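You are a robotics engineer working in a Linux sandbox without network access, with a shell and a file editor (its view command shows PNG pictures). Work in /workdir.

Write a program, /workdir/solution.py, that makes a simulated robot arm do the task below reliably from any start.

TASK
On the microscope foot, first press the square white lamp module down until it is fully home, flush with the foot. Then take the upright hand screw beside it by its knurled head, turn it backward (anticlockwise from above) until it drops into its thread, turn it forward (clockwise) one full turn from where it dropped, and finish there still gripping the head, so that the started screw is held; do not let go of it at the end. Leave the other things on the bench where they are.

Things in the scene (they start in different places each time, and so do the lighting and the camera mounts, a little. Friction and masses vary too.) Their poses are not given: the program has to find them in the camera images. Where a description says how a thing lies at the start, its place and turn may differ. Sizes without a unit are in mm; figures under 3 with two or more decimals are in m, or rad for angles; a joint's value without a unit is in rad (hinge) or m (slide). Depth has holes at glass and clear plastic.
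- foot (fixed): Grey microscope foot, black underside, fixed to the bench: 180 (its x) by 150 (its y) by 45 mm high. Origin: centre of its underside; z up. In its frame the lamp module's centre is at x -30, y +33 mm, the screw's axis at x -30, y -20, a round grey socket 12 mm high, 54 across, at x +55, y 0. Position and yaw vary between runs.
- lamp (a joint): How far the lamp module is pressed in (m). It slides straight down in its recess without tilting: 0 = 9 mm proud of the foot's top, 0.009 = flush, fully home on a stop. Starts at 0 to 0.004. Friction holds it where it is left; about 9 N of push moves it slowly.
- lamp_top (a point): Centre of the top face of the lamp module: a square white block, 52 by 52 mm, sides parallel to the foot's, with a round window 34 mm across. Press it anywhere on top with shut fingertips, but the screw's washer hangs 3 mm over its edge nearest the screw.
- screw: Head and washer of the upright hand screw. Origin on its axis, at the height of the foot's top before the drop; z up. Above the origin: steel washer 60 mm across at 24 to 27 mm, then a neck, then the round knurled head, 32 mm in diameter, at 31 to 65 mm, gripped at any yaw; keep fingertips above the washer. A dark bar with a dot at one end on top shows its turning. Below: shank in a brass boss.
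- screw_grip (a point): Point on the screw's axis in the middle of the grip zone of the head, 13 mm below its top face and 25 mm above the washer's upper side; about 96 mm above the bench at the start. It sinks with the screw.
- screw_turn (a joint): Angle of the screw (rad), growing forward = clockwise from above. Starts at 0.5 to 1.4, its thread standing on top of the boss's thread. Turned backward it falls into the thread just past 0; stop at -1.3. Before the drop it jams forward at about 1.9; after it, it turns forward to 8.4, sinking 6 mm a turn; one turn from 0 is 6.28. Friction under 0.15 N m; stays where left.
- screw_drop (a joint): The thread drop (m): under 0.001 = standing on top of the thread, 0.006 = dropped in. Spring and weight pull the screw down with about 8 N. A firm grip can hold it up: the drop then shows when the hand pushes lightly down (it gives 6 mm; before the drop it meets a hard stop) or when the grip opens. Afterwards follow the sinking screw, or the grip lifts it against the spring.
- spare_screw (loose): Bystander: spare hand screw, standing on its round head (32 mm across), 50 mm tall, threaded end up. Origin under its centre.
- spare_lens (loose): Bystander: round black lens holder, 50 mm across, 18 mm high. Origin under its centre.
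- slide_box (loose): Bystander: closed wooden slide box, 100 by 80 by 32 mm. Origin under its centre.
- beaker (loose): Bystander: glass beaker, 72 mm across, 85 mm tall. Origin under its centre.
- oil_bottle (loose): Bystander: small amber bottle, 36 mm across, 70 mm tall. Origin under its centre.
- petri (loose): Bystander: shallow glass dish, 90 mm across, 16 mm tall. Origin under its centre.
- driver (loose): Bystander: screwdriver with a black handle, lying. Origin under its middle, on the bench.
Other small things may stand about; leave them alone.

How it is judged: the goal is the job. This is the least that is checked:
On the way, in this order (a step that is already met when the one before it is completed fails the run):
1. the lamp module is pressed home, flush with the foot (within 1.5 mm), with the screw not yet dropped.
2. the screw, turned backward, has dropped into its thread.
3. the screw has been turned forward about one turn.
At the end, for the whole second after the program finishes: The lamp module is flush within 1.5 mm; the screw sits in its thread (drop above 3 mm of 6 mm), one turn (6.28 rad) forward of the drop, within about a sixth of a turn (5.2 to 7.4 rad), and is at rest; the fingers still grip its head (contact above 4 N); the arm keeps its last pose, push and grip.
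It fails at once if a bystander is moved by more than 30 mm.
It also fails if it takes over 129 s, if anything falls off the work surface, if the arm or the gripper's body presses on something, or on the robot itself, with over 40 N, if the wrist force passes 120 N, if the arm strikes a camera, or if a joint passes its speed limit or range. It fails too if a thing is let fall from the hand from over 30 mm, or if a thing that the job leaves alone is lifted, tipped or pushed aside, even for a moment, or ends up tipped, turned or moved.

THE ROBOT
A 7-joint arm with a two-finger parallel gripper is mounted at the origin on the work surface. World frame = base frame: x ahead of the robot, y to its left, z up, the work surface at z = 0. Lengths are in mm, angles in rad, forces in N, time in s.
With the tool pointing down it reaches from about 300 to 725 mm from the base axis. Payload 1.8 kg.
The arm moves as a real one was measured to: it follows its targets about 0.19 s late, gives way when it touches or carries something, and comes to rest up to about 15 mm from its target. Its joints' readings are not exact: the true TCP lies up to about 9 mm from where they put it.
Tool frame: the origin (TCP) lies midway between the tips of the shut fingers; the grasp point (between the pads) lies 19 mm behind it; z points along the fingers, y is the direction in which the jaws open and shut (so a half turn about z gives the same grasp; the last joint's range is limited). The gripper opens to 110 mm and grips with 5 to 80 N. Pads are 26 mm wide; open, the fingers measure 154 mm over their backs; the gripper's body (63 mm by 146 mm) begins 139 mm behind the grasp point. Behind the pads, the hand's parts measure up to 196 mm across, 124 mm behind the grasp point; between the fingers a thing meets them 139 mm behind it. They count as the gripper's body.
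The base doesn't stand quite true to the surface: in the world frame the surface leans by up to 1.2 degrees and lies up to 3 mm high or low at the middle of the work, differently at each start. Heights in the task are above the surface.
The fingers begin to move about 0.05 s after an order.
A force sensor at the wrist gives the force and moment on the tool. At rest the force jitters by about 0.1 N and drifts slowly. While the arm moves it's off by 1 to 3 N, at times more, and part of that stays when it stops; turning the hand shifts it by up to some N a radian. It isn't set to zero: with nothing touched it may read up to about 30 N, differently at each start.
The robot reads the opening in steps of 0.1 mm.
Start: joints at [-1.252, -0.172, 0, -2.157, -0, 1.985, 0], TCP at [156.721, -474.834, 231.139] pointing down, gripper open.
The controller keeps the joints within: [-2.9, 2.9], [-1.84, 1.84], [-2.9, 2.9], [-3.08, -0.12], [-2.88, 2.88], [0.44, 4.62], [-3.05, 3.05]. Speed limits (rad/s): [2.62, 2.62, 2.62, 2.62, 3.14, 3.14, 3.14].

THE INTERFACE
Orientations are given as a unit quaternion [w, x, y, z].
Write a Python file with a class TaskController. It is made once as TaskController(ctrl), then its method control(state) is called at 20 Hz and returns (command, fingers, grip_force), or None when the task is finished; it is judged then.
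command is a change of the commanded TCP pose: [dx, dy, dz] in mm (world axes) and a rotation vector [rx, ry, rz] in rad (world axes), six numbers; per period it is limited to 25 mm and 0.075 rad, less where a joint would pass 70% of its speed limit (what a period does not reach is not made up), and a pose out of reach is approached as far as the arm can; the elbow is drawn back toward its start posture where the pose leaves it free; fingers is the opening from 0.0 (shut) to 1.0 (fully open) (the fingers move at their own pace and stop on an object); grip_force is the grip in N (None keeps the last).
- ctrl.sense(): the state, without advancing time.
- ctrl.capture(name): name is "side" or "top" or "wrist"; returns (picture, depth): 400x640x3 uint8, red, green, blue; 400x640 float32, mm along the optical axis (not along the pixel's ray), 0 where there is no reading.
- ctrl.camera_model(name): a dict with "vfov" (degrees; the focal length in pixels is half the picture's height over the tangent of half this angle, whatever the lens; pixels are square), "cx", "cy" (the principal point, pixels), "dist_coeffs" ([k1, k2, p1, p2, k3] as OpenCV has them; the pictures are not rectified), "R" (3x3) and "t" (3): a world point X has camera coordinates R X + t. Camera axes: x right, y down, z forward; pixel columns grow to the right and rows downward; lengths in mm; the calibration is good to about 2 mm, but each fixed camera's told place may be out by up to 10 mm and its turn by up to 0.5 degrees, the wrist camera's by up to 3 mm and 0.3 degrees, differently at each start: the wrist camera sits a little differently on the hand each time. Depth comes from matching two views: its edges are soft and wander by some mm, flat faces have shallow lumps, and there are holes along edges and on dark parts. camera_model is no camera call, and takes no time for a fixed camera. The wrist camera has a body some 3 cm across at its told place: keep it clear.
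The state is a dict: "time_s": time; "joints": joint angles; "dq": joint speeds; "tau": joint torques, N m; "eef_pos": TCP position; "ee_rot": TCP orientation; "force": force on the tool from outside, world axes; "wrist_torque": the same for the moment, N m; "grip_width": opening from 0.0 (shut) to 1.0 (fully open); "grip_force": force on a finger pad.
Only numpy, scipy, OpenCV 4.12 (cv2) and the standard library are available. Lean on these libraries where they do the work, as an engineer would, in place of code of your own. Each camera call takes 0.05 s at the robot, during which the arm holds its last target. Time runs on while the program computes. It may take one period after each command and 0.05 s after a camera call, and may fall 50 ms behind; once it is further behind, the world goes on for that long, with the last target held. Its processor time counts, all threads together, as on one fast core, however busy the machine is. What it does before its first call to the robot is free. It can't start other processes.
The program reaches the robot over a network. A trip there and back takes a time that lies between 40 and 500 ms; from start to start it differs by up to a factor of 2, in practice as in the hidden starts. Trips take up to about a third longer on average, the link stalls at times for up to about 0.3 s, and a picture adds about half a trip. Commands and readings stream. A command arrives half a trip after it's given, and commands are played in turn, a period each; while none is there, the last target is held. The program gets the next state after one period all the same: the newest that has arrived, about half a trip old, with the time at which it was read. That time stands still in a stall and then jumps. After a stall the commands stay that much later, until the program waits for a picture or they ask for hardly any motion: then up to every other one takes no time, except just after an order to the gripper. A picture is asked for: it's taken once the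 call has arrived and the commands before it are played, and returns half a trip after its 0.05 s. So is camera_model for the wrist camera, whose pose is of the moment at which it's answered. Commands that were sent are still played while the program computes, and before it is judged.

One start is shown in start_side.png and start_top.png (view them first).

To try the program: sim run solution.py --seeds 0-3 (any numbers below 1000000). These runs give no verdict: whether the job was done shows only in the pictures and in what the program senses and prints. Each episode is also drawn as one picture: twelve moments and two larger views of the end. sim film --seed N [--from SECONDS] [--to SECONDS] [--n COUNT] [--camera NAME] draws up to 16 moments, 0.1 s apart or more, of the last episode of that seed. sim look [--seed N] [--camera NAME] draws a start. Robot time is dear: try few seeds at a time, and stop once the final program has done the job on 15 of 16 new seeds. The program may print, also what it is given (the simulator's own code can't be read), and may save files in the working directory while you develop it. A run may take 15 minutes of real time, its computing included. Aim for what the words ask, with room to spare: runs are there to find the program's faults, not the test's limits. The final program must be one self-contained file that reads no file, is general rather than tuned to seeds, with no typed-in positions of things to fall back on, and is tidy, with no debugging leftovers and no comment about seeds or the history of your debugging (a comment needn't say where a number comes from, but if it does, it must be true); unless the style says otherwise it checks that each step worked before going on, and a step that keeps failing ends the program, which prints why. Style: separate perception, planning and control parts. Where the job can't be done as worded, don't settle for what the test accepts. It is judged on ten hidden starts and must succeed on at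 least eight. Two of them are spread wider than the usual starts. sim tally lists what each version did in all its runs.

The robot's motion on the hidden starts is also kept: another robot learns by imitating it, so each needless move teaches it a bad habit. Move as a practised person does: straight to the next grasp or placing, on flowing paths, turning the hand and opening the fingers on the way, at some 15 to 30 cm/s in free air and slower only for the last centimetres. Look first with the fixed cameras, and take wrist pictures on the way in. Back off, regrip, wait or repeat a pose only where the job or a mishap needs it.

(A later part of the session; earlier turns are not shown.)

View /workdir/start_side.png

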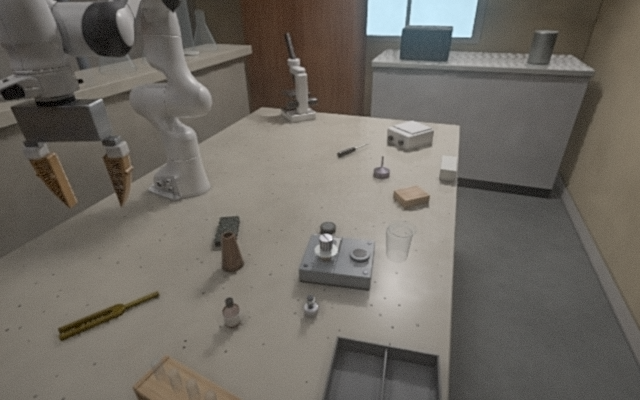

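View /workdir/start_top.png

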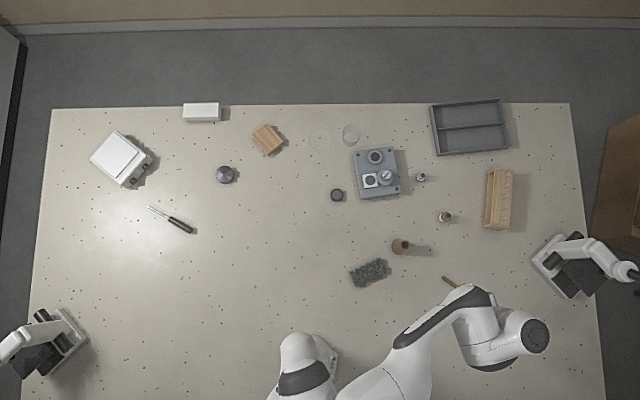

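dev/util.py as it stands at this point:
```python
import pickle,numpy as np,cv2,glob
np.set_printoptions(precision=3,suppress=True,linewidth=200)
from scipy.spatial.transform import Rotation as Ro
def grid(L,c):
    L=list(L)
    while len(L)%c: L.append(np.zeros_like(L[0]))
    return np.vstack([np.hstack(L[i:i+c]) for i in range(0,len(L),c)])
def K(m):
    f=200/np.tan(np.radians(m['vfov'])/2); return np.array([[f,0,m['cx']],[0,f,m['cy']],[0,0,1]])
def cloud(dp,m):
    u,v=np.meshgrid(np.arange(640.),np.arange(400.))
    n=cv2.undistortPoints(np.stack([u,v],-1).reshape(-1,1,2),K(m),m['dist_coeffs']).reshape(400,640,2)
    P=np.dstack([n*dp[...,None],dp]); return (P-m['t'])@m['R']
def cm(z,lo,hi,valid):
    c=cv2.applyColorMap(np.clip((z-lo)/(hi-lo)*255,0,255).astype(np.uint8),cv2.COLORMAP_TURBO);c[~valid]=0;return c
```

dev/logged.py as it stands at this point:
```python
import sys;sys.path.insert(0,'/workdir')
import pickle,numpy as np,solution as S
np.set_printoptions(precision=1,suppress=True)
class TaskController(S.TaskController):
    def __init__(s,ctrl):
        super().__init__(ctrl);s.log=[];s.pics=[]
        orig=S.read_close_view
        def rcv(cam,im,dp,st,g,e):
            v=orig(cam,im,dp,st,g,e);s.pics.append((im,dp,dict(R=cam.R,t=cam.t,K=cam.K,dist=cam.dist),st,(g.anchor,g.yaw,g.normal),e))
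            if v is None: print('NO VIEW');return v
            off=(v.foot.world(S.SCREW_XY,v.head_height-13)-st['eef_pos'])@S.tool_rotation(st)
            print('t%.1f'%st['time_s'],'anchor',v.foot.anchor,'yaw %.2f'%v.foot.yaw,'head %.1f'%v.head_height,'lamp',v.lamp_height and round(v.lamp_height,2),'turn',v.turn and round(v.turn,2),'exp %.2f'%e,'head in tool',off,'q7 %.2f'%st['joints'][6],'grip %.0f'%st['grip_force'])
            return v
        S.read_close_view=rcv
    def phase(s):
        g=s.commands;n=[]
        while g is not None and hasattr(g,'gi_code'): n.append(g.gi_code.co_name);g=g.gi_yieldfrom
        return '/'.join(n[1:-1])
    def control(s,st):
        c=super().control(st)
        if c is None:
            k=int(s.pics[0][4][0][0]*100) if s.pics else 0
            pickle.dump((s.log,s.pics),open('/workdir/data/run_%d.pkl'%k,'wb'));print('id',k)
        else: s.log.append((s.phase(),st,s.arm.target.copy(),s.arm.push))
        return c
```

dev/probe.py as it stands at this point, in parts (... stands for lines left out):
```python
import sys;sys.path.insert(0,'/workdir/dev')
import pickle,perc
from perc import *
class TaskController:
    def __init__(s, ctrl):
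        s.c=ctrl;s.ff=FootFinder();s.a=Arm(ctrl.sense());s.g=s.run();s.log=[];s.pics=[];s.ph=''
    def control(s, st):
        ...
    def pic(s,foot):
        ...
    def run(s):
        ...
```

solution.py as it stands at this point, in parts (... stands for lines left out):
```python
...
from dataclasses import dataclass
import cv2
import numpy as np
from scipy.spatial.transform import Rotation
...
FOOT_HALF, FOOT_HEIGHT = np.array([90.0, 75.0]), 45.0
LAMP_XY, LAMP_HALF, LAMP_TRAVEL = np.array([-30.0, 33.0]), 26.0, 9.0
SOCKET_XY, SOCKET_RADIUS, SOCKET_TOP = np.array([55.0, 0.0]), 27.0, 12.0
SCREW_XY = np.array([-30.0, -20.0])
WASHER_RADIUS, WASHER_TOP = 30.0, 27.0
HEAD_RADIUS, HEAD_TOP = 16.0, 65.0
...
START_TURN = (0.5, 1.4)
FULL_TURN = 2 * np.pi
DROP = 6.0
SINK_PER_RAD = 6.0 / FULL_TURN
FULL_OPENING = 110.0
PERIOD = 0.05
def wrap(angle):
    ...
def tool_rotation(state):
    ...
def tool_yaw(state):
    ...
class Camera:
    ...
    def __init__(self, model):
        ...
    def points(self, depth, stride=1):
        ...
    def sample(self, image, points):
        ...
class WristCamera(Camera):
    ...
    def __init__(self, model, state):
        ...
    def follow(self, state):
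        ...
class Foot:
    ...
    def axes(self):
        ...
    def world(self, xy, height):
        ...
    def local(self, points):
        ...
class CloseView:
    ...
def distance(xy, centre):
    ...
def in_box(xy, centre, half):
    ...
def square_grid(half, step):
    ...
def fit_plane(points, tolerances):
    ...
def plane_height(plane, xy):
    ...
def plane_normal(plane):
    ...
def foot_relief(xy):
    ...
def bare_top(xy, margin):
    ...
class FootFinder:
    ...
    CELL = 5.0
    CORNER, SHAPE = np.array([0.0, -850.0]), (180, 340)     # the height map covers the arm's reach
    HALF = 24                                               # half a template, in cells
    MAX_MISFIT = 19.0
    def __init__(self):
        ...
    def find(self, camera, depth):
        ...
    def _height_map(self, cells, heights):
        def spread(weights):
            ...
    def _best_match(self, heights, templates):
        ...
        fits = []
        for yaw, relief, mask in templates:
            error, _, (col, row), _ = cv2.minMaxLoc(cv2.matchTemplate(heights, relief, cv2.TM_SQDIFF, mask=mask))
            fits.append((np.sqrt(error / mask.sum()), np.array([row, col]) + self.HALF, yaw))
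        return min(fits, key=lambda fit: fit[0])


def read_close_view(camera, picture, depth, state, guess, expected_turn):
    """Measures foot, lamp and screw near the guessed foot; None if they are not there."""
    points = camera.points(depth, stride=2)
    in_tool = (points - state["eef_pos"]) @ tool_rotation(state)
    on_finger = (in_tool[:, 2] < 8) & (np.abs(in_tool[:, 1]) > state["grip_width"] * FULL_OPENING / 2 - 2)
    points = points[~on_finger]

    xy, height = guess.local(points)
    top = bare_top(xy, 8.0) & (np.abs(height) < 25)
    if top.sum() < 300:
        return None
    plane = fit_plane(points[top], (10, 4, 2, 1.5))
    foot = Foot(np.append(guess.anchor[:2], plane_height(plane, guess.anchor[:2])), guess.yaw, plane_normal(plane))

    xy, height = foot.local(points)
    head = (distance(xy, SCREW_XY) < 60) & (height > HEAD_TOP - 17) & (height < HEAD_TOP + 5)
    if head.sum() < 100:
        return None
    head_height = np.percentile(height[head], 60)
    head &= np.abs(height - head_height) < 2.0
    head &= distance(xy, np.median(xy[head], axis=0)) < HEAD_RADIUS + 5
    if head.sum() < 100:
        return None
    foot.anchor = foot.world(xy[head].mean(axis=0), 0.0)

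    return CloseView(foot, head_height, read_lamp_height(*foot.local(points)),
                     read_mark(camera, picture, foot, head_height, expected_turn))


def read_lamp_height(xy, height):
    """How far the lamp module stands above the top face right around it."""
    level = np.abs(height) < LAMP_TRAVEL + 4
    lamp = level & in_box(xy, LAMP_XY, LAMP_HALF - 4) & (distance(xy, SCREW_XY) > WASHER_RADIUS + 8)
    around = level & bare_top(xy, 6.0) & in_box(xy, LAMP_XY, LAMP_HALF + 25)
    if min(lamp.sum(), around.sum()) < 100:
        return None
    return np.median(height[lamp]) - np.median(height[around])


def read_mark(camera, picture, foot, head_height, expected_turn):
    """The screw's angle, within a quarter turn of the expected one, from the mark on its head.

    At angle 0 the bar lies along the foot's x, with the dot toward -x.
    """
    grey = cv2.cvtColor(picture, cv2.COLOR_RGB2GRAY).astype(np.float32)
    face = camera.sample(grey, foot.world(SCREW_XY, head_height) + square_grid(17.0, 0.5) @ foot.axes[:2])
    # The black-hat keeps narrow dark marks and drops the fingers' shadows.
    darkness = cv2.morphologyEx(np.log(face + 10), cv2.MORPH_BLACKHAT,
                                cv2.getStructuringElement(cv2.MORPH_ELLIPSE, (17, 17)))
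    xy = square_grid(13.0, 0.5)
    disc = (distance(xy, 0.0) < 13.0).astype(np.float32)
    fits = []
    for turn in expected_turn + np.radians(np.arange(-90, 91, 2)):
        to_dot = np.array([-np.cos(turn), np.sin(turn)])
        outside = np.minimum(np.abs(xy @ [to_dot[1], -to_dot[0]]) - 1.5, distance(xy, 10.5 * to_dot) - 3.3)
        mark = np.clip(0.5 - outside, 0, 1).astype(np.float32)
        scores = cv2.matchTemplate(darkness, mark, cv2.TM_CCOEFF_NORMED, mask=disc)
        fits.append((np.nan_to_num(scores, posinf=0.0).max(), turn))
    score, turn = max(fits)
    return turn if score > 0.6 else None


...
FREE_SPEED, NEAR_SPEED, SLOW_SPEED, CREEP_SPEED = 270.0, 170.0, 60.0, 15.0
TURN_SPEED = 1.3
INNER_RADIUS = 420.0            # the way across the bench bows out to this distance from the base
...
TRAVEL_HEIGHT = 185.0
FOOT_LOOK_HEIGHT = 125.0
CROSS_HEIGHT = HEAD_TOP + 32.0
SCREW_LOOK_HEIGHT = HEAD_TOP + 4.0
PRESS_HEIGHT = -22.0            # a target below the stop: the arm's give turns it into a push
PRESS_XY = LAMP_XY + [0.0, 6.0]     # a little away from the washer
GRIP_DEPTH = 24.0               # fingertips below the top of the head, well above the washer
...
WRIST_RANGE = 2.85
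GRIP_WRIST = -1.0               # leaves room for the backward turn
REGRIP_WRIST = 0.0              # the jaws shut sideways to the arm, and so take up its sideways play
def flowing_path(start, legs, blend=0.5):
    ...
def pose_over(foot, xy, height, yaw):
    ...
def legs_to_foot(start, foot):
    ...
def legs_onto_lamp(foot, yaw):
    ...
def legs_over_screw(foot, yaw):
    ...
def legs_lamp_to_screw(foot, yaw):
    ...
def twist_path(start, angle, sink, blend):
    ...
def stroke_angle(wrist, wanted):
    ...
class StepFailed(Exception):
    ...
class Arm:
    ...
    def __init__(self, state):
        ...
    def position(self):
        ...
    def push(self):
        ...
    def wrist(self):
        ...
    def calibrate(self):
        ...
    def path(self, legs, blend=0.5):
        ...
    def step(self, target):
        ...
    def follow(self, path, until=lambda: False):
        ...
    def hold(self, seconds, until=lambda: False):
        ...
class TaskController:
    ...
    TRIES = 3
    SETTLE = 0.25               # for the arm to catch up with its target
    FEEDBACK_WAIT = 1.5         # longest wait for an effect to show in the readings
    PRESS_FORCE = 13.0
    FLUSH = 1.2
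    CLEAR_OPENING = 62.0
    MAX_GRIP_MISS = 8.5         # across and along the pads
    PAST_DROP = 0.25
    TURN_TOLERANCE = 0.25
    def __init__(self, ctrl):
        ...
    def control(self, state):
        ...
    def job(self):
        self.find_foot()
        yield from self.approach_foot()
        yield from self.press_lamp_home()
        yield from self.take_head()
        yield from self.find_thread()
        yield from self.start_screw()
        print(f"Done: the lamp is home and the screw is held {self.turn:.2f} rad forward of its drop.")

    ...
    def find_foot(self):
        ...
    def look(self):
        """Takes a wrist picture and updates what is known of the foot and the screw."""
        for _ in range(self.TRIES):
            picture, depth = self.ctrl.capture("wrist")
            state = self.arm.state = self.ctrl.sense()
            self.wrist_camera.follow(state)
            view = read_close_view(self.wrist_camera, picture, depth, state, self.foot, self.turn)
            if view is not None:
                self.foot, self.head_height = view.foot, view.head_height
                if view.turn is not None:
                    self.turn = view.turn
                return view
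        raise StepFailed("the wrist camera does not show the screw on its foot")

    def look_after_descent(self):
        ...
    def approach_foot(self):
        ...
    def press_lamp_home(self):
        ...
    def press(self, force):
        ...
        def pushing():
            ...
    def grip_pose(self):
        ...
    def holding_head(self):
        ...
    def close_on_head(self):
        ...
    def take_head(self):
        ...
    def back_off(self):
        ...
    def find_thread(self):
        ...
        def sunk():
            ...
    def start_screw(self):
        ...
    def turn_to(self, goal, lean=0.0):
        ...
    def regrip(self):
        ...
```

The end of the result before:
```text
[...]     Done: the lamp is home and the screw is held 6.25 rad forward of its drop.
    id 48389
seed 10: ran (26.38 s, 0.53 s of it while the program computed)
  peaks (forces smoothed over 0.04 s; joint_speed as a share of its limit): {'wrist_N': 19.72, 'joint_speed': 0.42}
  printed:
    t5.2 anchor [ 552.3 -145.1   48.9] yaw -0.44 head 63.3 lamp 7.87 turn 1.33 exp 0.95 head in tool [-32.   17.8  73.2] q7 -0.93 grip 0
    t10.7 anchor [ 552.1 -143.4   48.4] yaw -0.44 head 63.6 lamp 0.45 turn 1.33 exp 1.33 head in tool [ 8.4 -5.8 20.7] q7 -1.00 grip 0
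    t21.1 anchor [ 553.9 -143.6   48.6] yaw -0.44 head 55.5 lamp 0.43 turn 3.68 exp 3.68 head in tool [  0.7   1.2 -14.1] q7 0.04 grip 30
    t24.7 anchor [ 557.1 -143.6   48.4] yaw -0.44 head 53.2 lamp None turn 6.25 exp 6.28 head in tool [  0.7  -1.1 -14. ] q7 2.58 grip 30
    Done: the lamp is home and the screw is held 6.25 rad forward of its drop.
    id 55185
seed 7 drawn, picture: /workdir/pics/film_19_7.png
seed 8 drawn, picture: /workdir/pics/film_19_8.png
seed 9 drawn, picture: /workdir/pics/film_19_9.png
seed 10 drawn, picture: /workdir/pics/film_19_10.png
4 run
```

```bash
cd /workdir; cat > dev/margins.py <<'E'
from util import *
import sys;sys.path.insert(0,'/workdir')
src=open('solution.py').read().replace("    return turn if score","    OUT.append(score);return turn if score").replace("    foot.anchor = foot.world(xy[head]","    OUT.append(head.sum()*4*(np.linalg.norm(-camera.R.T@camera.t-foot.world(SCREW_XY,head_height))/camera.K[0,0])**2/(np.pi*256));foot.anchor = foot.world(xy[head]")
G={'OUT':[],'__name__':'__main__'};exec(src,G);L=[]
for f in sorted(glob.glob('data/run_*.pkl')):
    log,pics=pickle.load(open(f,'rb'));G['OUT'].clear();sh=[]
    for k,(im,dp,m,st,g,e) in enumerate(pics):
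        c=G['Camera'].__new__(G['Camera']);c.__dict__.update(m)
        v=G['read_close_view'](c,im,dp,st,G['Foot'](*g),e)
        L.append(cv2.resize(im[120:340,210:430,::-1],(160,160)))
        if k==0:
            o=list(G['OUT']);worst=0
            for a in np.arange(0,6.28,.785):
                w=G['read_close_view'](c,im,dp,st,G['Foot'](v.foot.anchor+[38*np.cos(a),38*np.sin(a),15*np.cos(3*a)],g[1],g[2]),e)
                worst=max(worst,np.linalg.norm(w.foot.world(G['SCREW_XY'],30)-v.foot.world(G['SCREW_XY'],30)) if w else 99)
            G['OUT'][:]=o
    o=np.array(G['OUT']).reshape(-1,2);print(f,'cover',o[:,0].round(2),'score',o[:,1].round(2),'shifted guess %.1f'%worst)
cv2.imwrite('pics/a.png',grid(L,8))
E
OPENBLAS_NUM_THREADS=1 python3 dev/margins.py
```

View /workdir/pics/a.png

```text
data/run_42243.pkl cover [0.86 0.89 0.7  0.79] score [0.98 0.97 0.96 0.96] shifted guess 7.5
data/run_48389.pkl cover [0.85 0.87 0.73 0.75] score [0.98 0.99 0.96 0.95] shifted guess 5.8
data/run_50948.pkl cover [0.83 0.86 0.82 0.81] score [0.97 0.97 0.98 0.97] shifted guess 7.0
data/run_51837.pkl cover [0.84 0.85 0.79 0.8 ] score [0.97 0.98 0.98 0.97] shifted guess 4.5
data/run_55185.pkl cover [0.83 0.83 0.78 0.78] score [0.97 0.98 0.98 0.97] shifted guess 7.3
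data/run_56152.pkl cover [0.82 0.86 0.74 0.81] score [0.98 0.98 0.97 0.98] shifted guess 4.9
data/run_59746.pkl cover [0.85 0.86 0.73 0.77] score [0.98 0.97 0.98 0.97] shifted guess 5.2
```

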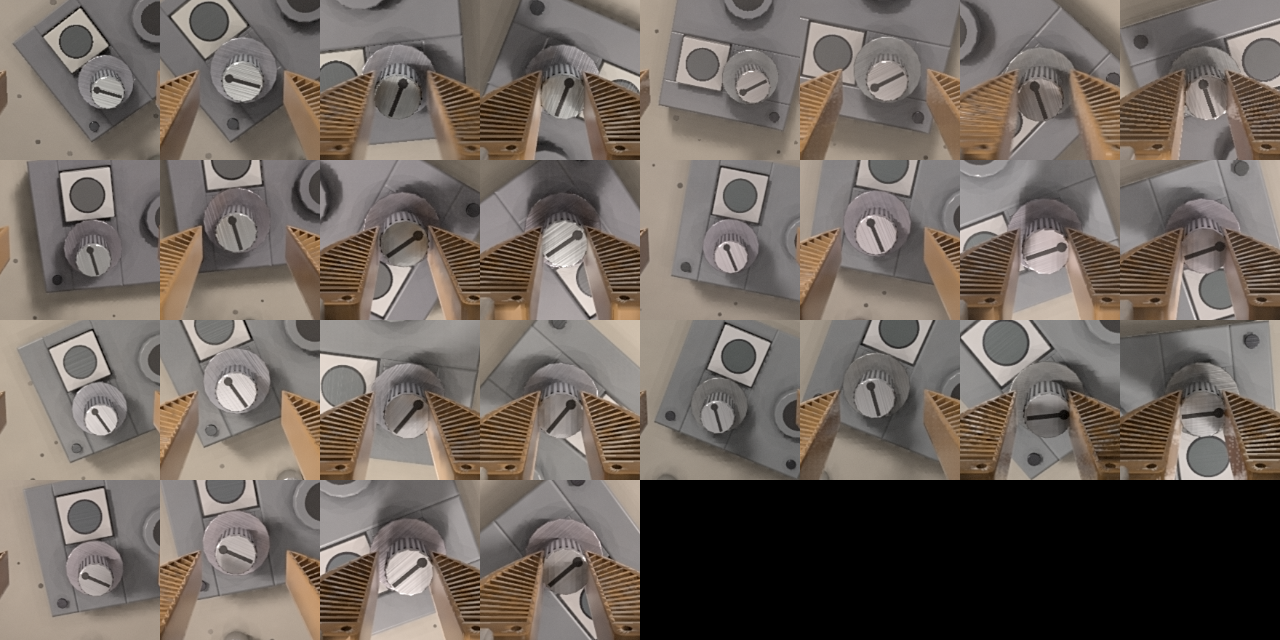

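```bash
cd /workdir; python3 - <<'E'
s=open('solution.py').read()
a=s.index("def read_close_view");b=s.index("def read_lamp_height")
s=s[:a]+'''def read_close_view(camera, picture, depth, state, foot, expected_turn):
    """Measures foot, lamp and screw near where the foot is thought to be; None if they are not there."""
    points = camera.points(depth, stride=2)
    in_tool = (points - state["eef_pos"]) @ tool_rotation(state)
    on_finger = (in_tool[:, 2] < 8) & (np.abs(in_tool[:, 1]) > state["grip_width"] * FULL_OPENING / 2 - 2)
    points = points[~on_finger & (distance(points, foot.anchor) < 180)]
    for _ in range(2):          # the second pass knows better which points are the bare top face
        fit = refine_foot(points, foot)
        if fit is None:
            return None
        foot, head_height = fit
    return CloseView(foot, head_height, read_lamp_height(*foot.local(points)),
                     read_mark(camera, picture, foot, head_height, expected_turn))


def refine_foot(points, guess):
    """The foot levelled on its top face and centred on the screw's head, and the head's height."""
    xy, height = guess.local(points)
    top = bare_top(xy, 8.0) & (np.abs(height) < 35)
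    if top.sum() < 300:
        return None
    plane = fit_plane(points[top], (5, 3, 2, 1.5))
    foot = Foot(np.append(guess.anchor[:2], plane_height(plane, guess.anchor[:2])), guess.yaw, plane_normal(plane))

    xy, height = foot.local(points)
    head = (distance(xy, SCREW_XY) < 60) & (height > HEAD_TOP - 17) & (height < HEAD_TOP + 5)
    if head.sum() < 100:
        return None
    head_height = np.percentile(height[head], 60, method="nearest")
    head &= np.abs(height - head_height) < 2.0
    head &= distance(xy, np.median(xy[head], axis=0)) < HEAD_RADIUS + 5
    if head.sum() < 100:
        return None
    foot.anchor = foot.world(xy[head].mean(axis=0), 0.0)
    return foot, head_height


'''+s[b:]
open('solution.py','w').write(s)
m=open('dev/margins.py').read()
m=m.replace("head.sum()*4*(np.linalg.norm(-camera.R.T@camera.t-foot.world(SCREW_XY,head_height))/camera.K[0,0])**2/(np.pi*256)","head.sum()").replace("reshape(-1,2)","reshape(-1,3)[:,1:]")
open('dev/margins.py','w').write(m)
E
OPENBLAS_NUM_THREADS=1 python3 dev/margins.py
cat > dev/faults.py <<'E'
import sys;sys.path.insert(0,'/workdir/dev')
from logged import *
import logged
class TaskController(logged.TaskController):
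    "first press too weak, first grip and the regrip misplaced, mark unreadable until the drop"
    def __init__(s,c):
        super().__init__(c);s.n=0;s.g=0;s.rm=S.read_mark;S.read_mark=lambda *a:None
    def press(s,f):
        s.n+=1;return (yield from super().press(3.0 if s.n==1 else f)) if s.n>1 else (yield from s.fake())
    def fake(s):
        s.arm.opening=0;yield from s.arm.follow(s.arm.path(S.legs_onto_lamp(s.foot,s.arm.target[3])[:2]));return True
    def close_on_head(s):
        s.g+=1;ok=yield from super().close_on_head();print('grip',s.g,ok)
        return ok and s.g not in (1,3)
    def start_screw(s):
        S.read_mark=s.rm;yield from super().start_screw()
E
sim run dev/faults.py --seeds 10
```

```text
data/run_42243.pkl cover [359. 579. 591. 673.] score [0.98 0.97 0.96 0.96] shifted guess 0.0
data/run_48389.pkl cover [367. 581. 601. 622.] score [0.98 0.99 0.96 0.95] shifted guess 0.0
data/run_50948.pkl cover [378. 565. 729. 723.] score [0.97 0.97 0.98 0.97] shifted guess 0.0
data/run_51837.pkl cover [357. 571. 693. 701.] score [0.97 0.98 0.98 0.97] shifted guess 0.0
data/run_55185.pkl cover [344. 546. 679. 683.] score [0.97 0.98 0.98 0.97] shifted guess 0.0
data/run_56152.pkl cover [366. 560. 645. 709.] score [0.98 0.98 0.97 0.98] shifted guess 0.0
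data/run_59746.pkl cover [382. 566. 665. 704.] score [0.98 0.97 0.98 0.97] shifted guess 0.0
seed 10: ran (42.26 s, 0.49 s of it while the program computed)
  peaks (forces smoothed over 0.04 s; joint_speed as a share of its limit): {'wrist_N': 16.91, 'joint_speed': 0.41}
  printed:
    t5.2 anchor [ 552.3 -145.    48.9] yaw -0.44 head 63.3 lamp 7.87 turn None exp 0.95 head in tool [-32.   17.8  73.2] q7 -0.93 grip 0
    t9.0 anchor [ 552.  -143.1   48.5] yaw -0.44 head 63.5 lamp 7.8 turn None exp 0.95 head in tool [ 7.3 -5.3 20.7] q7 -0.99 grip 0
    t15.2 anchor [ 552.4 -143.5   48.6] yaw -0.44 head 63.5 lamp 0.42 turn None exp 0.95 head in tool [ 1.2 -0.2 18.5] q7 -0.98 grip 0
    grip 1 True
    t19.3 anchor [ 552.1 -143.4   48.6] yaw -0.44 head 63.5 lamp 0.5 turn None exp 0.95 head in tool [-2.3 -1.  17.9] q7 -0.98 grip 0
    grip 2 True
    t24.7 anchor [ 553.9 -145.3   48.3] yaw -0.44 head 63.9 lamp 0.35 turn None exp -0.25 head in tool [  0.1  -0.9 -10.1] q7 -2.18 grip 30
    t32.8 anchor [ 553.9 -143.2   48.7] yaw -0.44 head 55.2 lamp 0.47 turn 4.03 exp 3.68 head in tool [  2.1   0.8 -16. ] q7 0.04 grip 30
    grip 3 True
    t35.3 anchor [ 554.5 -140.9   48.6] yaw -0.44 head 55.2 lamp 0.48 turn 4.03 exp 4.03 head in tool [ 1.   0.7 26.9] q7 0.04 grip 0
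    grip 4 True
    t40.6 anchor [ 557.2 -143.2   48.4] yaw -0.44 head 53.2 lamp 0.54 turn 6.25 exp 6.28 head in tool [ 0.9 -0.9 -9.9] q7 2.24 grip 30
    Done: the lamp is home and the screw is held 6.25 rad forward of its drop.
    id 55185
seed 10 drawn, picture: /workdir/pics/film_20_10.png
1 run
```

```bash
cd /workdir; python3 - <<'E'
s=open('solution.py').read()
a='''        print(f"Done: the lamp is home and the screw is held {self.turn:.2f} rad forward of its drop.")
'''
assert a in s
s=s.replace(a,'''        print(f"Done: the lamp is home; the screw is held {self.turn:.2f} rad forward of its drop, "
              f"with its head {self.head_height:.1f} mm above the foot.")
''')
open('solution.py','w').write(s)
E
sed -n '255,520p' solution.py; sim run solution.py --seeds 100-107
```

```text
    """How far the lamp module stands above the top face right around it."""
    level = np.abs(height) < LAMP_TRAVEL + 4
    lamp = level & in_box(xy, LAMP_XY, LAMP_HALF - 4) & (distance(xy, SCREW_XY) > WASHER_RADIUS + 8)
    around = level & bare_top(xy, 6.0) & in_box(xy, LAMP_XY, LAMP_HALF + 25)
    if min(lamp.sum(), around.sum()) < 100:
        return None
    return np.median(height[lamp]) - np.median(height[around])


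def read_mark(camera, picture, foot, head_height, expected_turn):
    """The screw's angle, within a quarter turn of the expected one, from the mark on its head.

    At angle 0 the bar lies along the foot's x, with the dot toward -x.
    """
    grey = cv2.cvtColor(picture, cv2.COLOR_RGB2GRAY).astype(np.float32)
    face = camera.sample(grey, foot.world(SCREW_XY, head_height) + square_grid(17.0, 0.5) @ foot.axes[:2])
    # The black-hat keeps narrow dark marks and drops the fingers' shadows.
    darkness = cv2.morphologyEx(np.log(face + 10), cv2.MORPH_BLACKHAT,
                                cv2.getStructuringElement(cv2.MORPH_ELLIPSE, (17, 17)))
    xy = square_grid(13.0, 0.5)
    disc = (distance(xy, 0.0) < 13.0).astype(np.float32)
    fits = []
    for turn in expected_turn + np.radians(np.arange(-90, 91, 2)):
        to_dot = np.array([-np.cos(turn), np.sin(turn)])
        outside = np.minimum(np.abs(xy @ [to_dot[1], -to_dot[0]]) - 1.5, distance(xy, 10.5 * to_dot) - 3.3)
        mark = np.clip(0.5 - outside, 0, 1).astype(np.float32)
        scores = cv2.matchTemplate(darkness, mark, cv2.TM_CCOEFF_NORMED, mask=disc)
        fits.append((np.nan_to_num(scores, posinf=0.0).max(), turn))
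    score, turn = max(fits)
    return turn if score > 0.6 else None


# ------------------------------------------------------------------ planning
# A pose is [x, y, z, yaw] of the TCP with the fingers pointing down; a leg is (pose, speed).

FREE_SPEED, NEAR_SPEED, SLOW_SPEED, CREEP_SPEED = 270.0, 170.0, 60.0, 15.0
TURN_SPEED = 1.3
INNER_RADIUS = 420.0            # the way across the bench bows out to this distance from the base

# Heights of the TCP above the foot's top face.
TRAVEL_HEIGHT = 185.0
FOOT_LOOK_HEIGHT = 125.0
CROSS_HEIGHT = HEAD_TOP + 32.0
SCREW_LOOK_HEIGHT = HEAD_TOP + 4.0
PRESS_HEIGHT = -22.0            # a target below the stop: the arm's give turns it into a push

PRESS_XY = LAMP_XY + [0.0, 6.0]     # a little away from the washer
GRIP_DEPTH = 24.0               # fingertips below the top of the head, well above the washer

# Angles of the last joint.
WRIST_RANGE = 2.85
GRIP_WRIST = -1.0               # leaves room for the backward turn
REGRIP_WRIST = 0.0              # the jaws shut sideways to the arm, and so take up its sideways play


def flowing_path(start, legs, blend=0.5):
    """Poses along the legs, one a period; corners and ends are rounded over `blend` seconds."""
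    poses = np.array([start] + [pose for pose, _ in legs])
    steps = np.diff(poses, axis=0)
    durations = np.maximum(np.linalg.norm(steps[:, :3], axis=1) / [speed for _, speed in legs],
                           np.abs(steps[:, 3]) / TURN_SPEED)
    times = np.append(0.0, np.cumsum(durations + 1e-6))
    window = np.hanning(round(blend / PERIOD) + 2)[1:-1]
    ticks = np.arange(2 - len(window), times[-1] / PERIOD + len(window)) * PERIOD
    return np.column_stack([np.convolve(np.interp(ticks, times, column), window / window.sum(), "valid")
                            for column in poses.T])


def pose_over(foot, xy, height, yaw):
    return np.append(foot.world(xy, height), yaw)


def legs_to_foot(start, foot):
    """Across the bench, turning the hand on the way, and down to look at lamp and screw."""
    between = (LAMP_XY + SCREW_XY) / 2
    yaw = np.arctan2(foot.anchor[1], foot.anchor[0]) - GRIP_WRIST
    above = pose_over(foot, between, TRAVEL_HEIGHT, yaw)
    share = np.linspace(0, 1, 21)[1:, None]
    line = start + share * (above - start)
    middle = (start[:2] + above[:2]) / 2
    line[:, :2] += 4 * share * (1 - share) * max(INNER_RADIUS / np.linalg.norm(middle) - 1, 0.0) * middle
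    return [(pose, FREE_SPEED) for pose in line] + [(pose_over(foot, between, FOOT_LOOK_HEIGHT, yaw), NEAR_SPEED)]


def legs_onto_lamp(foot, yaw):
    """Over the lamp while still above the screw's head, then straight down into the push."""
    return [(pose_over(foot, PRESS_XY, HEAD_TOP + 15.0, yaw), NEAR_SPEED),
            (pose_over(foot, PRESS_XY, LAMP_TRAVEL + 16.0, yaw), NEAR_SPEED),
            (pose_over(foot, PRESS_XY, PRESS_HEIGHT, yaw), 0.7 * SLOW_SPEED)]


def legs_over_screw(foot, yaw):
    """To above the screw, and down to look at its head between the fingertips."""
    return [(pose_over(foot, SCREW_XY, CROSS_HEIGHT, yaw), NEAR_SPEED),
            (pose_over(foot, SCREW_XY, SCREW_LOOK_HEIGHT, yaw), 1.5 * SLOW_SPEED)]


def legs_lamp_to_screw(foot, yaw):
    return [(pose_over(foot, PRESS_XY, CROSS_HEIGHT, yaw), NEAR_SPEED)] + legs_over_screw(foot, yaw)


def twist_path(start, angle, sink, blend):
    """Turns the hand on the spot, clockwise from above by `angle`, while it sinks."""
    return flowing_path(start, [(start - [0.0, 0.0, sink, angle], SLOW_SPEED)], blend)


def stroke_angle(wrist, wanted):
    """How much of a wanted turn to make in this grip: all, or so much that the next can finish it."""
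    if abs(wrist + wanted) <= WRIST_RANGE:
        return wanted
    sense = np.sign(wanted)
    next_stroke = WRIST_RANGE - sense * REGRIP_WRIST - 0.25
    return sense * max(min(abs(wanted) - next_stroke, WRIST_RANGE - sense * wrist), 0.0)


# ------------------------------------------------------------------- control

class StepFailed(Exception):
    """A step keeps failing; the message says why."""


class Arm:
    """Streams the commands. Its moves are generators that yield one command a period."""

    def __init__(self, state):
        self.state = state
        self.target = np.append(state["eef_pos"], tool_yaw(state))
        self.opening, self.grip = FULL_OPENING, 30.0
        self.trim = np.zeros(4)
        self.force_zero = state["force"][2]

    @property
    def position(self):
        return self.state["eef_pos"]

    @property
    def push(self):
        return self.state["force"][2] - self.force_zero

    @property
    def wrist(self):
        """The last joint's angle once the hand has reached its target."""
        return self.state["joints"][6] + wrap(tool_yaw(self.state) - self.target[3])

    def calibrate(self):
        """At rest in free air, after a descent: note the force's zero and the miss due to friction.

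        The joints' friction makes the arm miss its target in the same way as long as it descends.
        """
        self.trim = np.append(self.target[:3] - self.position, 0.0)
        self.force_zero = self.state["force"][2]

    def path(self, legs, blend=0.5):
        """The commanded poses that take the real TCP along the legs."""
        return flowing_path(self.target, [(pose + self.trim, speed) for pose, speed in legs], blend)

    def step(self, target):
        change, self.target = target - self.target, np.array(target)
        yield np.r_[change[:3], 0.0, 0.0, change[3]], self.opening / FULL_OPENING, self.grip

    def follow(self, path, until=lambda: False):
        """Follows the path, or as much of it as comes before `until` holds; returns whether it did."""
        for pose in path:
            if until():
                return True
            yield from self.step(pose)
        return until()

    def hold(self, seconds, until=lambda: False):
        return (yield from self.follow([self.target] * round(seconds / PERIOD), until))


class TaskController:
    """Runs the job's steps in order and checks each one before the next."""
    TRIES = 3
    SETTLE = 0.25               # for the arm to catch up with its target
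    FEEDBACK_WAIT = 1.5         # longest wait for an effect to show in the readings
    PRESS_FORCE = 13.0
    FLUSH = 1.2
    CLEAR_OPENING = 62.0
    MAX_GRIP_MISS = 8.5         # across and along the pads
    PAST_DROP = 0.25
    TURN_TOLERANCE = 0.25

    def __init__(self, ctrl):
        cv2.setNumThreads(1)
        self.finder = FootFinder()
        self.ctrl = ctrl
        self.arm = Arm(ctrl.sense())
        self.wrist_camera = None
        self.foot = None
        self.turn, self.head_height = np.mean(START_TURN), HEAD_TOP
        self.commands = self.job()

    def control(self, state):
        self.arm.state = state
        try:
            return next(self.commands, None)
        except StepFailed as reason:
            print(f"Stopped: {reason}.")
            return None

    def job(self):
        self.find_foot()
        yield from self.approach_foot()
        yield from self.press_lamp_home()
        yield from self.take_head()
        yield from self.find_thread()
        yield from self.start_screw()
        print(f"Done: the lamp is home; the screw is held {self.turn:.2f} rad forward of its drop, "
              f"with its head {self.head_height:.1f} mm above the foot.")

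    # Looking

    def find_foot(self):
        self.wrist_camera = WristCamera(self.ctrl.camera_model("wrist"), self.ctrl.sense())
        for name in ("top", "top", "side"):
            _, depth = self.ctrl.capture(name)
            self.foot = self.finder.find(Camera(self.ctrl.camera_model(name)), depth)
            if self.foot is not None:
                return
        raise StepFailed("the fixed cameras do not show the microscope foot")

    def look(self):
        """Takes a wrist picture and updates what is known of the foot and the screw."""
        for _ in range(self.TRIES):
            picture, depth = self.ctrl.capture("wrist")
            state = self.arm.state = self.ctrl.sense()
            self.wrist_camera.follow(state)
            view = read_close_view(self.wrist_camera, picture, depth, state, self.foot, self.turn)
            if view is not None:
                self.foot, self.head_height = view.foot, view.head_height
                if view.turn is not None:
                    self.turn = view.turn
                return view
        raise StepFailed("the wrist camera does not show the screw on its foot")

    def look_after_descent(self):
        yield from self.arm.hold(self.SETTLE)
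        view = self.look()
        self.arm.calibrate()
        return view

    # The lamp

    def approach_foot(self):
        arm = self.arm
        yield from arm.follow(arm.path(legs_to_foot(arm.target, self.foot), blend=0.7))
        yield from self.look_after_descent()

    def press_lamp_home(self):
        """Presses the lamp, then checks it from just above the screw, ready for the grip."""
        arm, yaw = self.arm, self.arm.target[3]
        for attempt in range(self.TRIES):
            felt_stop = yield from self.press(self.PRESS_FORCE + 6.0 * attempt)
            for pose in arm.path(legs_lamp_to_screw(self.foot, yaw)):
                if distance(pose[:2], self.foot.anchor[:2]) < 25:
                    arm.opening = self.CLEAR_OPENING
                yield from arm.step(pose)
            view = yield from self.look_after_descent()
            home = felt_stop if view.lamp_height is None else view.lamp_height < self.FLUSH
            if home:
                return
            yield from arm.follow(arm.path([(pose_over(self.foot, SCREW_XY, FOOT_LOOK_HEIGHT, yaw), NEAR_SPEED)]))
        raise StepFailed("the lamp module does not go home")

seed 100: ran (25.53 s, 0.5 s of it while the program computed)
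  peaks (forces smoothed over 0.04 s; joint_speed as a share of its limit): {'wrist_N': 16.26, 'joint_speed': 0.41}
  printed:
    Done: the lamp is home; the screw is held 6.25 rad forward of its drop, with its head 53.2 mm above the foot.
seed 101: ran (25.76 s, 0.49 s of it while the program computed)
  peaks (forces smoothed over 0.04 s; joint_speed as a share of its limit): {'wrist_N': 17.51, 'joint_speed': 0.42}
  printed:
    Done: the lamp is home; the screw is held 6.25 rad forward of its drop, with its head 53.1 mm above the foot.
seed 102: ran (26.92 s, 0.52 s of it while the program computed)
  peaks (forces smoothed over 0.04 s; joint_speed as a share of its limit): {'wrist_N': 21.07, 'joint_speed': 0.42}
  printed:
    Done: the lamp is home; the screw is held 6.25 rad forward of its drop, with its head 53.2 mm above the foot.
seed 103: ran (26.65 s, 0.53 s of it while the program computed)
  peaks (forces smoothed over 0.04 s; joint_speed as a share of its limit): {'wrist_N': 20.78, 'joint_speed': 0.42}
  printed:
    Done: the lamp is home; the screw is held 6.25 rad forward of its drop, with its head 52.7 mm above the foot.
seed 104: ran (26.77 s, 0.57 s of it while the program computed)
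  peaks (forces smoothed over 0.04 s; joint_speed as a share of its limit): {'wrist_N': 17.39, 'joint_speed': 0.41}
  printed:
    Done: the lamp is home; the screw is held 6.25 rad forward of its drop, with its head 53.3 mm above the foot.
seed 105: ran (26.32 s, 0.55 s of it while the program computed)
  peaks (forces smoothed over 0.04 s; joint_speed as a share of its limit): {'wrist_N': 16.21, 'joint_speed': 0.41}
  printed:
    Done: the lamp is home; the screw is held 6.25 rad forward of its drop, with its head 53.2 mm above the foot.
seed 106: ran (27.1 s, 0.52 s of it while the program computed)
  peaks (forces smoothed over 0.04 s; joint_speed as a share of its limit): {'wrist_N': 16.52, 'joint_speed': 0.41}
  printed:
    Done: the lamp is home; the screw is held 6.25 rad forward of its drop, with its head 53.1 mm above the foot.
seed 107: ran (25.45 s, 0.57 s of it while the program computed)
  peaks (forces smoothed over 0.04 s; joint_speed as a share of its limit): {'wrist_N': 19.68, 'joint_speed': 0.42}
  printed:
    Done: the lamp is home; the screw is held 6.25 rad forward of its drop, with its head 53.3 mm above the foot.
seed 100 drawn, picture: /workdir/pics/film_28_100.png
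seed 101 drawn, picture: /workdir/pics/film_28_101.png
seed 102 drawn, picture: /workdir/pics/film_28_102.png
seed 103 drawn, picture: /workdir/pics/film_28_103.png
seed 104 drawn, picture: /workdir/pics/film_28_104.png
seed 105 drawn, picture: /workdir/pics/film_28_105.png
seed 106 drawn, picture: /workdir/pics/film_28_106.png
seed 107 drawn, picture: /workdir/pics/film_28_107.png
8 run
```

```bash
cd /workdir; sim run solution.py --seeds 108-115 | grep -v '^  printed'; sim tally solution.py; python3 - <<'E'
import cv2,glob,numpy as np
L=[cv2.resize(cv2.imread(glob.glob('pics/film_*_%d.png'%k)[0])[675:],(800,300),interpolation=cv2.INTER_AREA) for k in range(100,116)]
cv2.imwrite('pics/a.png',np.vstack([np.hstack(L[i:i+2]) for i in range(0,8,2)]))
cv2.imwrite('pics/b.png',np.vstack([np.hstack(L[i:i+2]) for i in range(8,16,2)]))
E
sim film --seed 102 --from 5 --to 14 --n 16 --camera wrist
```

View /workdir/pics/a.png

View /workdir/pics/b.png

```text
seed 108: ran (27.87 s, 0.73 s of it while the program computed)
  peaks (forces smoothed over 0.04 s; joint_speed as a share of its limit): {'wrist_N': 19.18, 'joint_speed': 0.41}
    Done: the lamp is home; the screw is held 6.25 rad forward of its drop, with its head 53.0 mm above the foot.
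seed 109: ran (25.94 s, 0.62 s of it while the program computed)
  peaks (forces smoothed over 0.04 s; joint_speed as a share of its limit): {'wrist_N': 17.73, 'joint_speed': 0.42}
    Done: the lamp is home; the screw is held 6.25 rad forward of its drop, with its head 53.2 mm above the foot.
seed 110: ran (27.19 s, 0.52 s of it while the program computed)
  peaks (forces smoothed over 0.04 s; joint_speed as a share of its limit): {'wrist_N': 18.65, 'joint_speed': 0.42}
    Done: the lamp is home; the screw is held 6.25 rad forward of its drop, with its head 53.1 mm above the foot.
seed 111: ran (25.9 s, 0.56 s of it while the program computed)
  peaks (forces smoothed over 0.04 s; joint_speed as a share of its limit): {'wrist_N': 17.45, 'joint_speed': 0.41}
    Done: the lamp is home; the screw is held 6.25 rad forward of its drop, with its head 53.2 mm above the foot.
seed 112: ran (28.31 s, 0.66 s of it while the program computed)
  peaks (forces smoothed over 0.04 s; joint_speed as a share of its limit): {'wrist_N': 18.19, 'joint_speed': 0.41}
    Done: the lamp is home; the screw is held 6.25 rad forward of its drop, with its head 53.0 mm above the foot.
seed 113: ran (26.38 s, 0.5 s of it while the program computed)
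  peaks (forces smoothed over 0.04 s; joint_speed as a share of its limit): {'wrist_N': 18.93, 'joint_speed': 0.42}
    Done: the lamp is home; the screw is held 6.25 rad forward of its drop, with its head 53.1 mm above the foot.
seed 114: ran (24.4 s, 0.54 s of it while the program computed)
  peaks (forces smoothed over 0.04 s; joint_speed as a share of its limit): {'wrist_N': 17.6, 'joint_speed': 0.41}
    Done: the lamp is home; the screw is held 6.25 rad forward of its drop, with its head 53.3 mm above the foot.
seed 115: ran (25.05 s, 0.48 s of it while the program computed)
  peaks (forces smoothed over 0.04 s; joint_speed as a share of its limit): {'wrist_N': 19.77, 'joint_speed': 0.41}
    Done: the lamp is home; the screw is held 6.25 rad forward of its drop, with its head 53.1 mm above the foot.
seed 108 drawn, picture: /workdir/pics/film_36_108.png
seed 109 drawn, picture: /workdir/pics/film_36_109.png
seed 110 drawn, picture: /workdir/pics/film_36_110.png
seed 111 drawn, picture: /workdir/pics/film_36_111.png
seed 112 drawn, picture: /workdir/pics/film_36_112.png
seed 113 drawn, picture: /workdir/pics/film_36_113.png
seed 114 drawn, picture: /workdir/pics/film_36_114.png
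seed 115 drawn, picture: /workdir/pics/film_36_115.png
8 run
version 1, dev/cap.py: 8 runs, on seeds 0-7; peak wrist force 0 N, highest fall 0 mm, largest shift of a thing to be left alone 0 mm
version 2, dev/probe.py: 2 runs, on seeds 0-1; peak wrist force 1 N, highest fall 0 mm, largest shift of a thing to be left alone 0 mm
version 3, dev/probe.py: 2 runs, on seeds 2-3; peak wrist force 29 N, highest fall 0 mm, largest shift of a thing to be left alone 0 mm
version 4, dev/logged.py: 7 runs, on seeds 4-10; peak wrist force 20 N, highest fall 0 mm, largest shift of a thing to be left alone 0 mm
version 5, dev/faults.py: 1 runs, on seeds 10; peak wrist force 17 N, highest fall 0 mm, largest shift of a thing to be left alone 0 mm
version 6, solution.py as it stands: 16 runs, on seeds 100-115; peak wrist force 21 N, highest fall 0 mm, largest shift of a thing to be left alone 0 mm
picture: /workdir/pics/part_0_102.png
```

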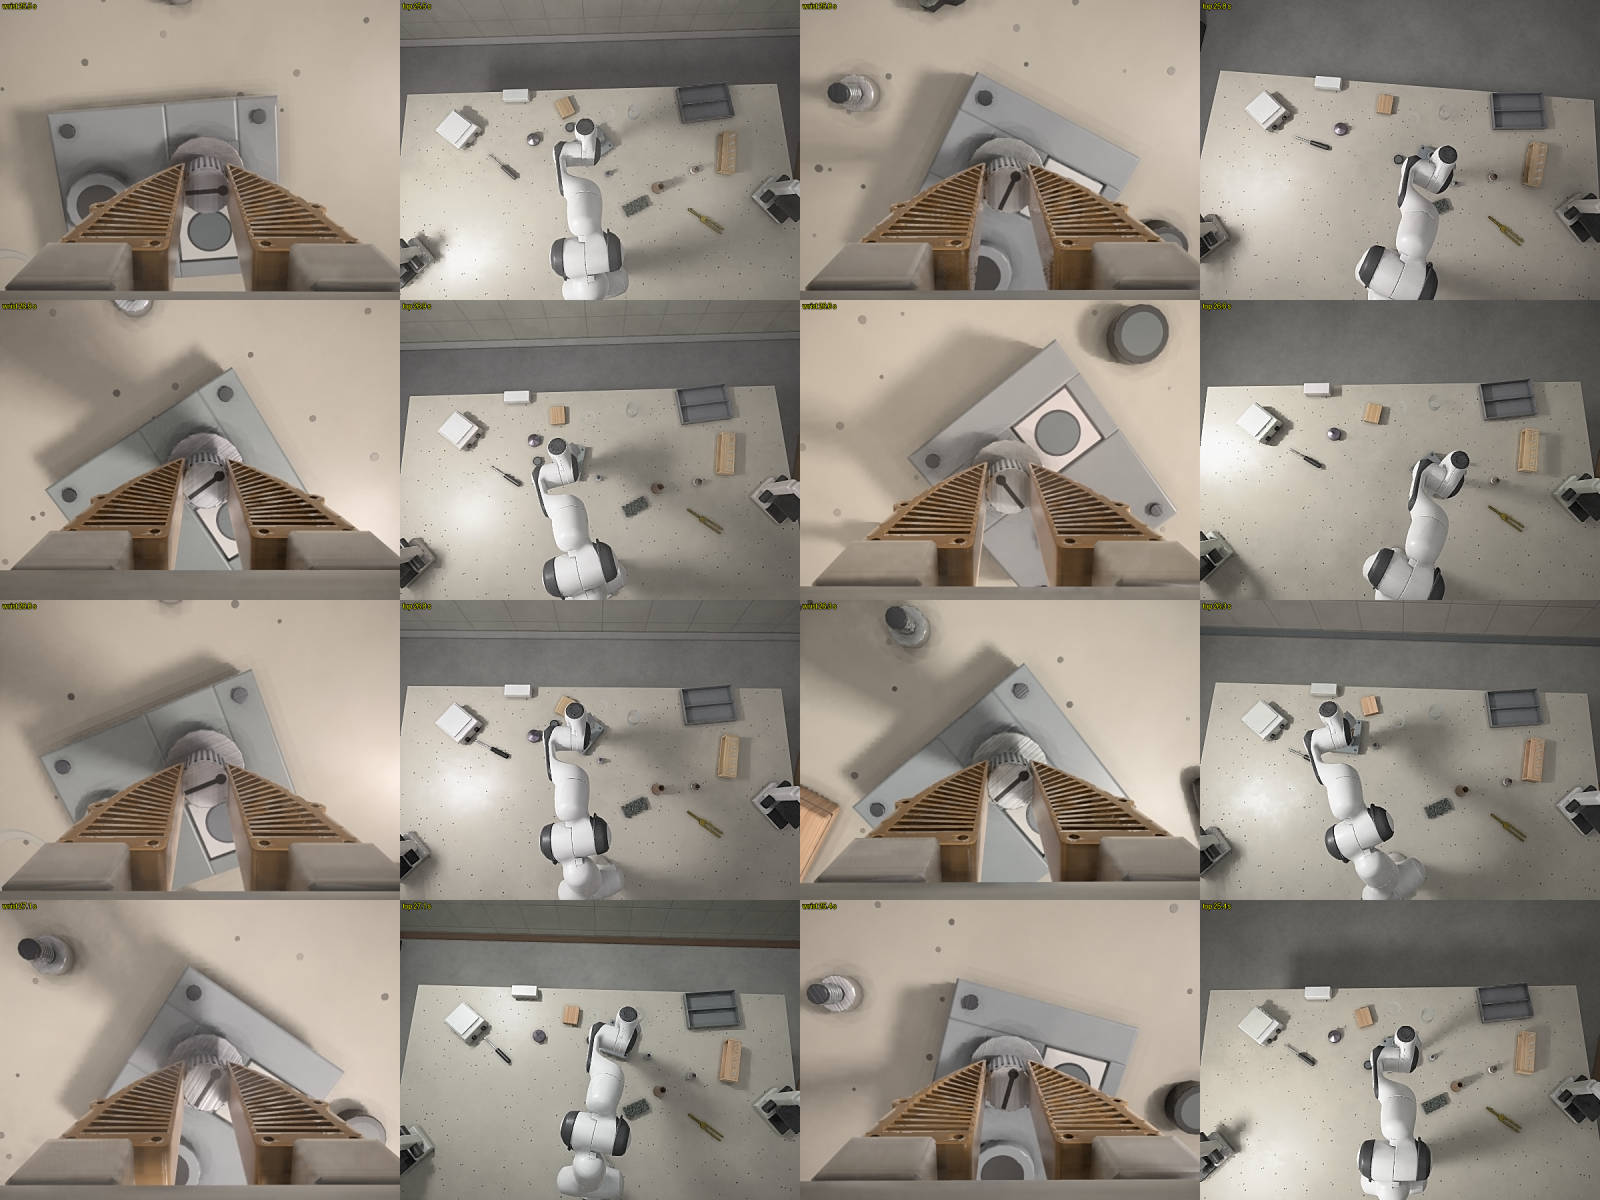

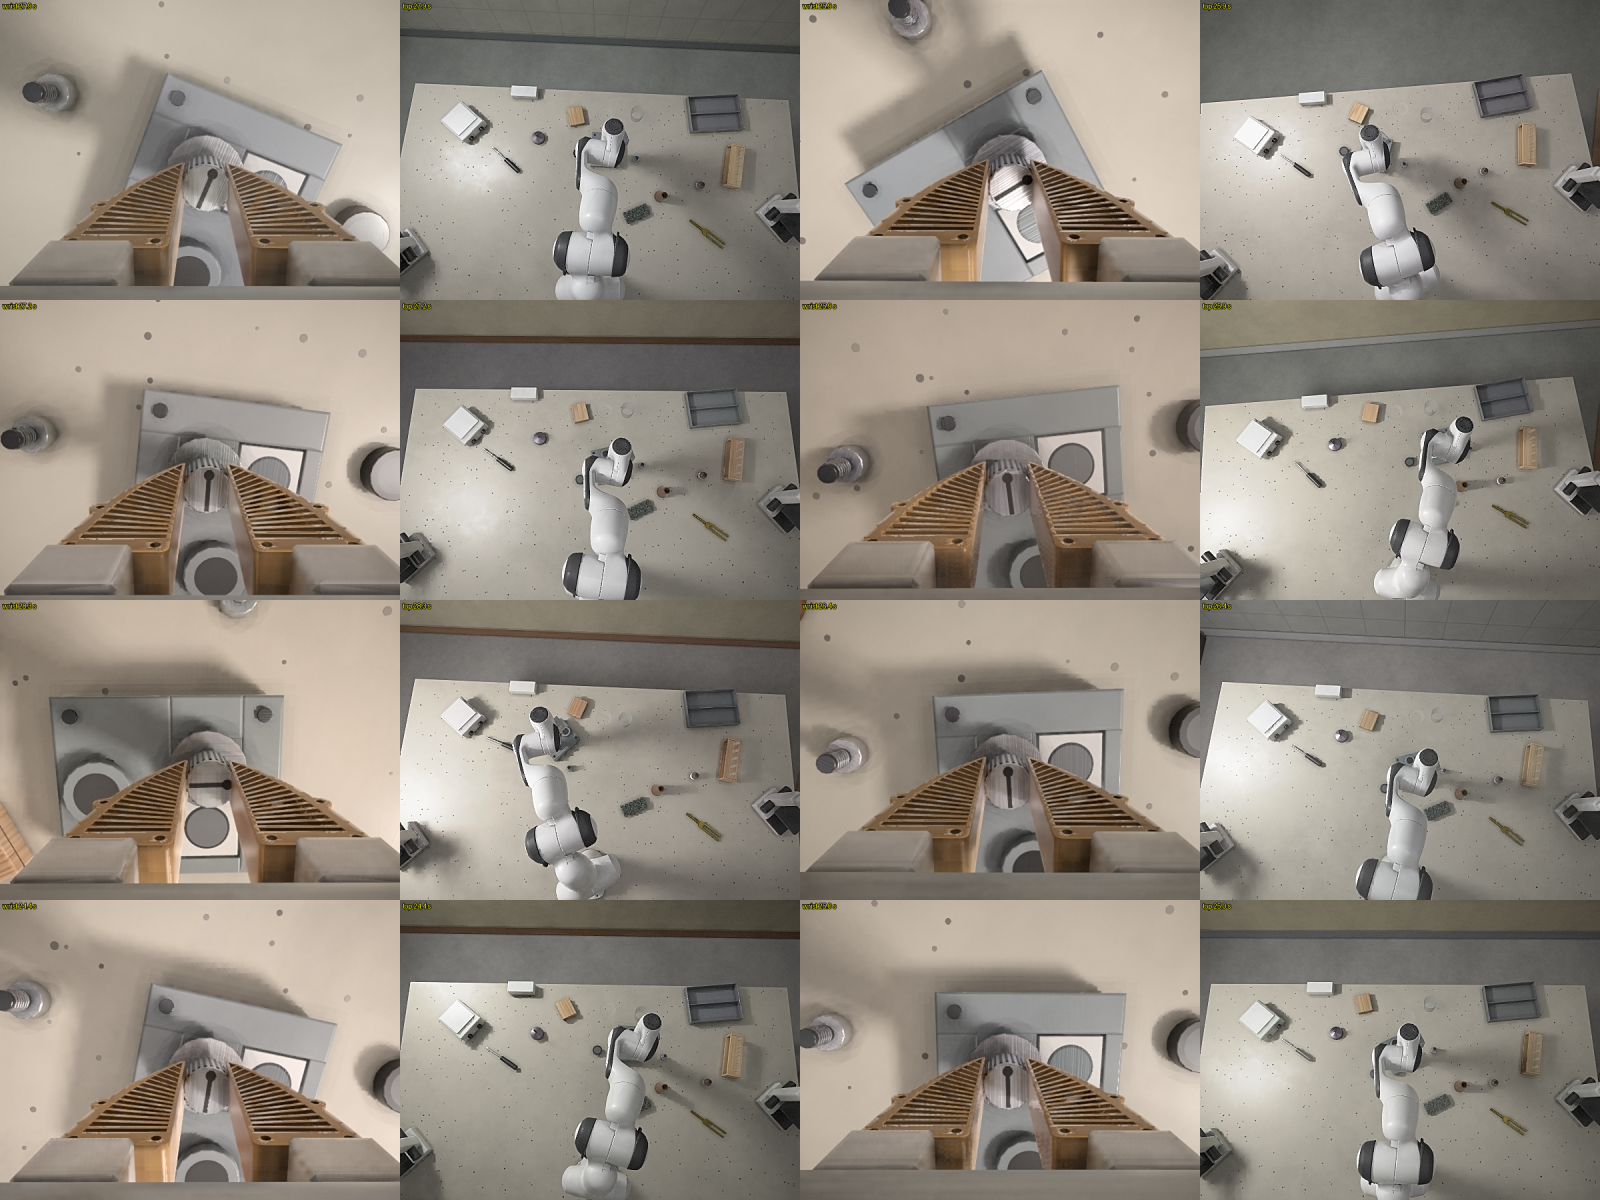

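View /workdir/pics/part_0_102.png

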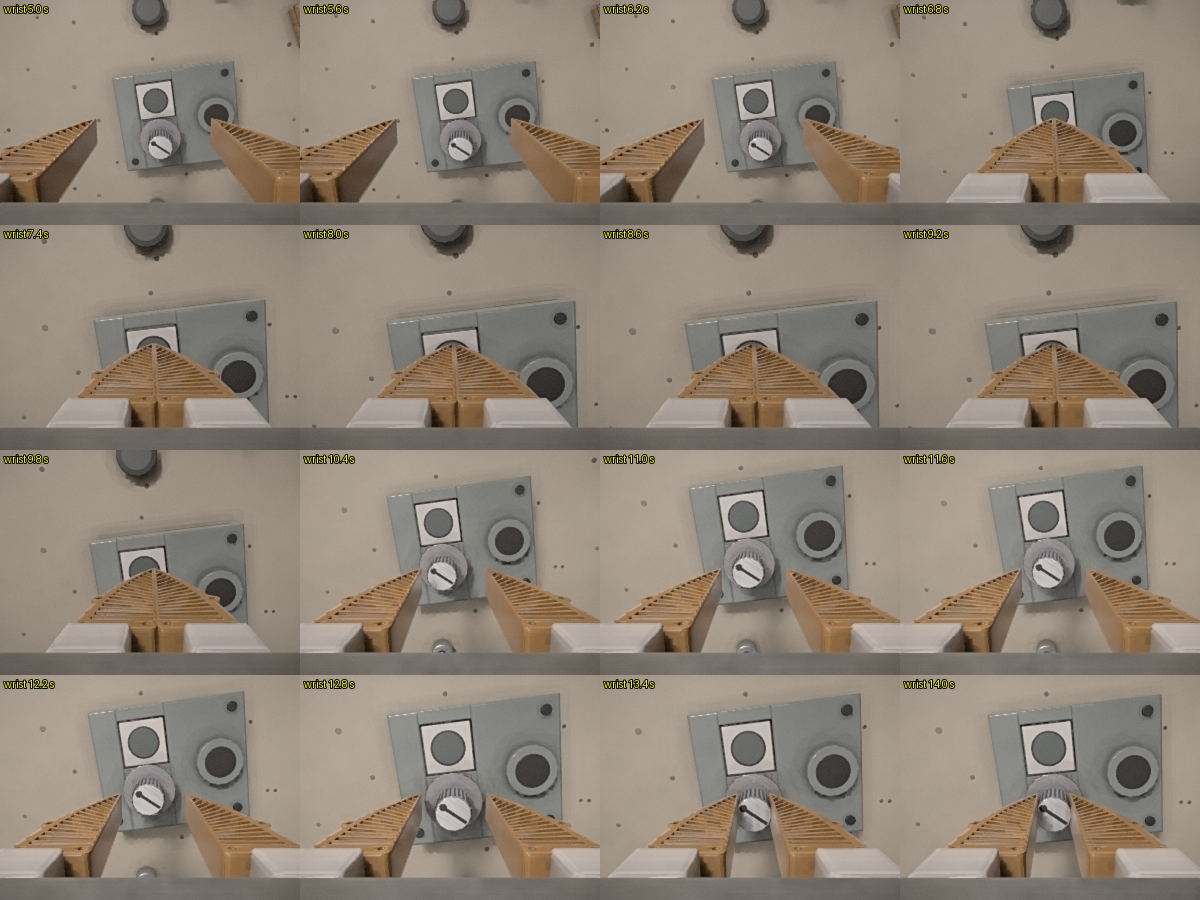

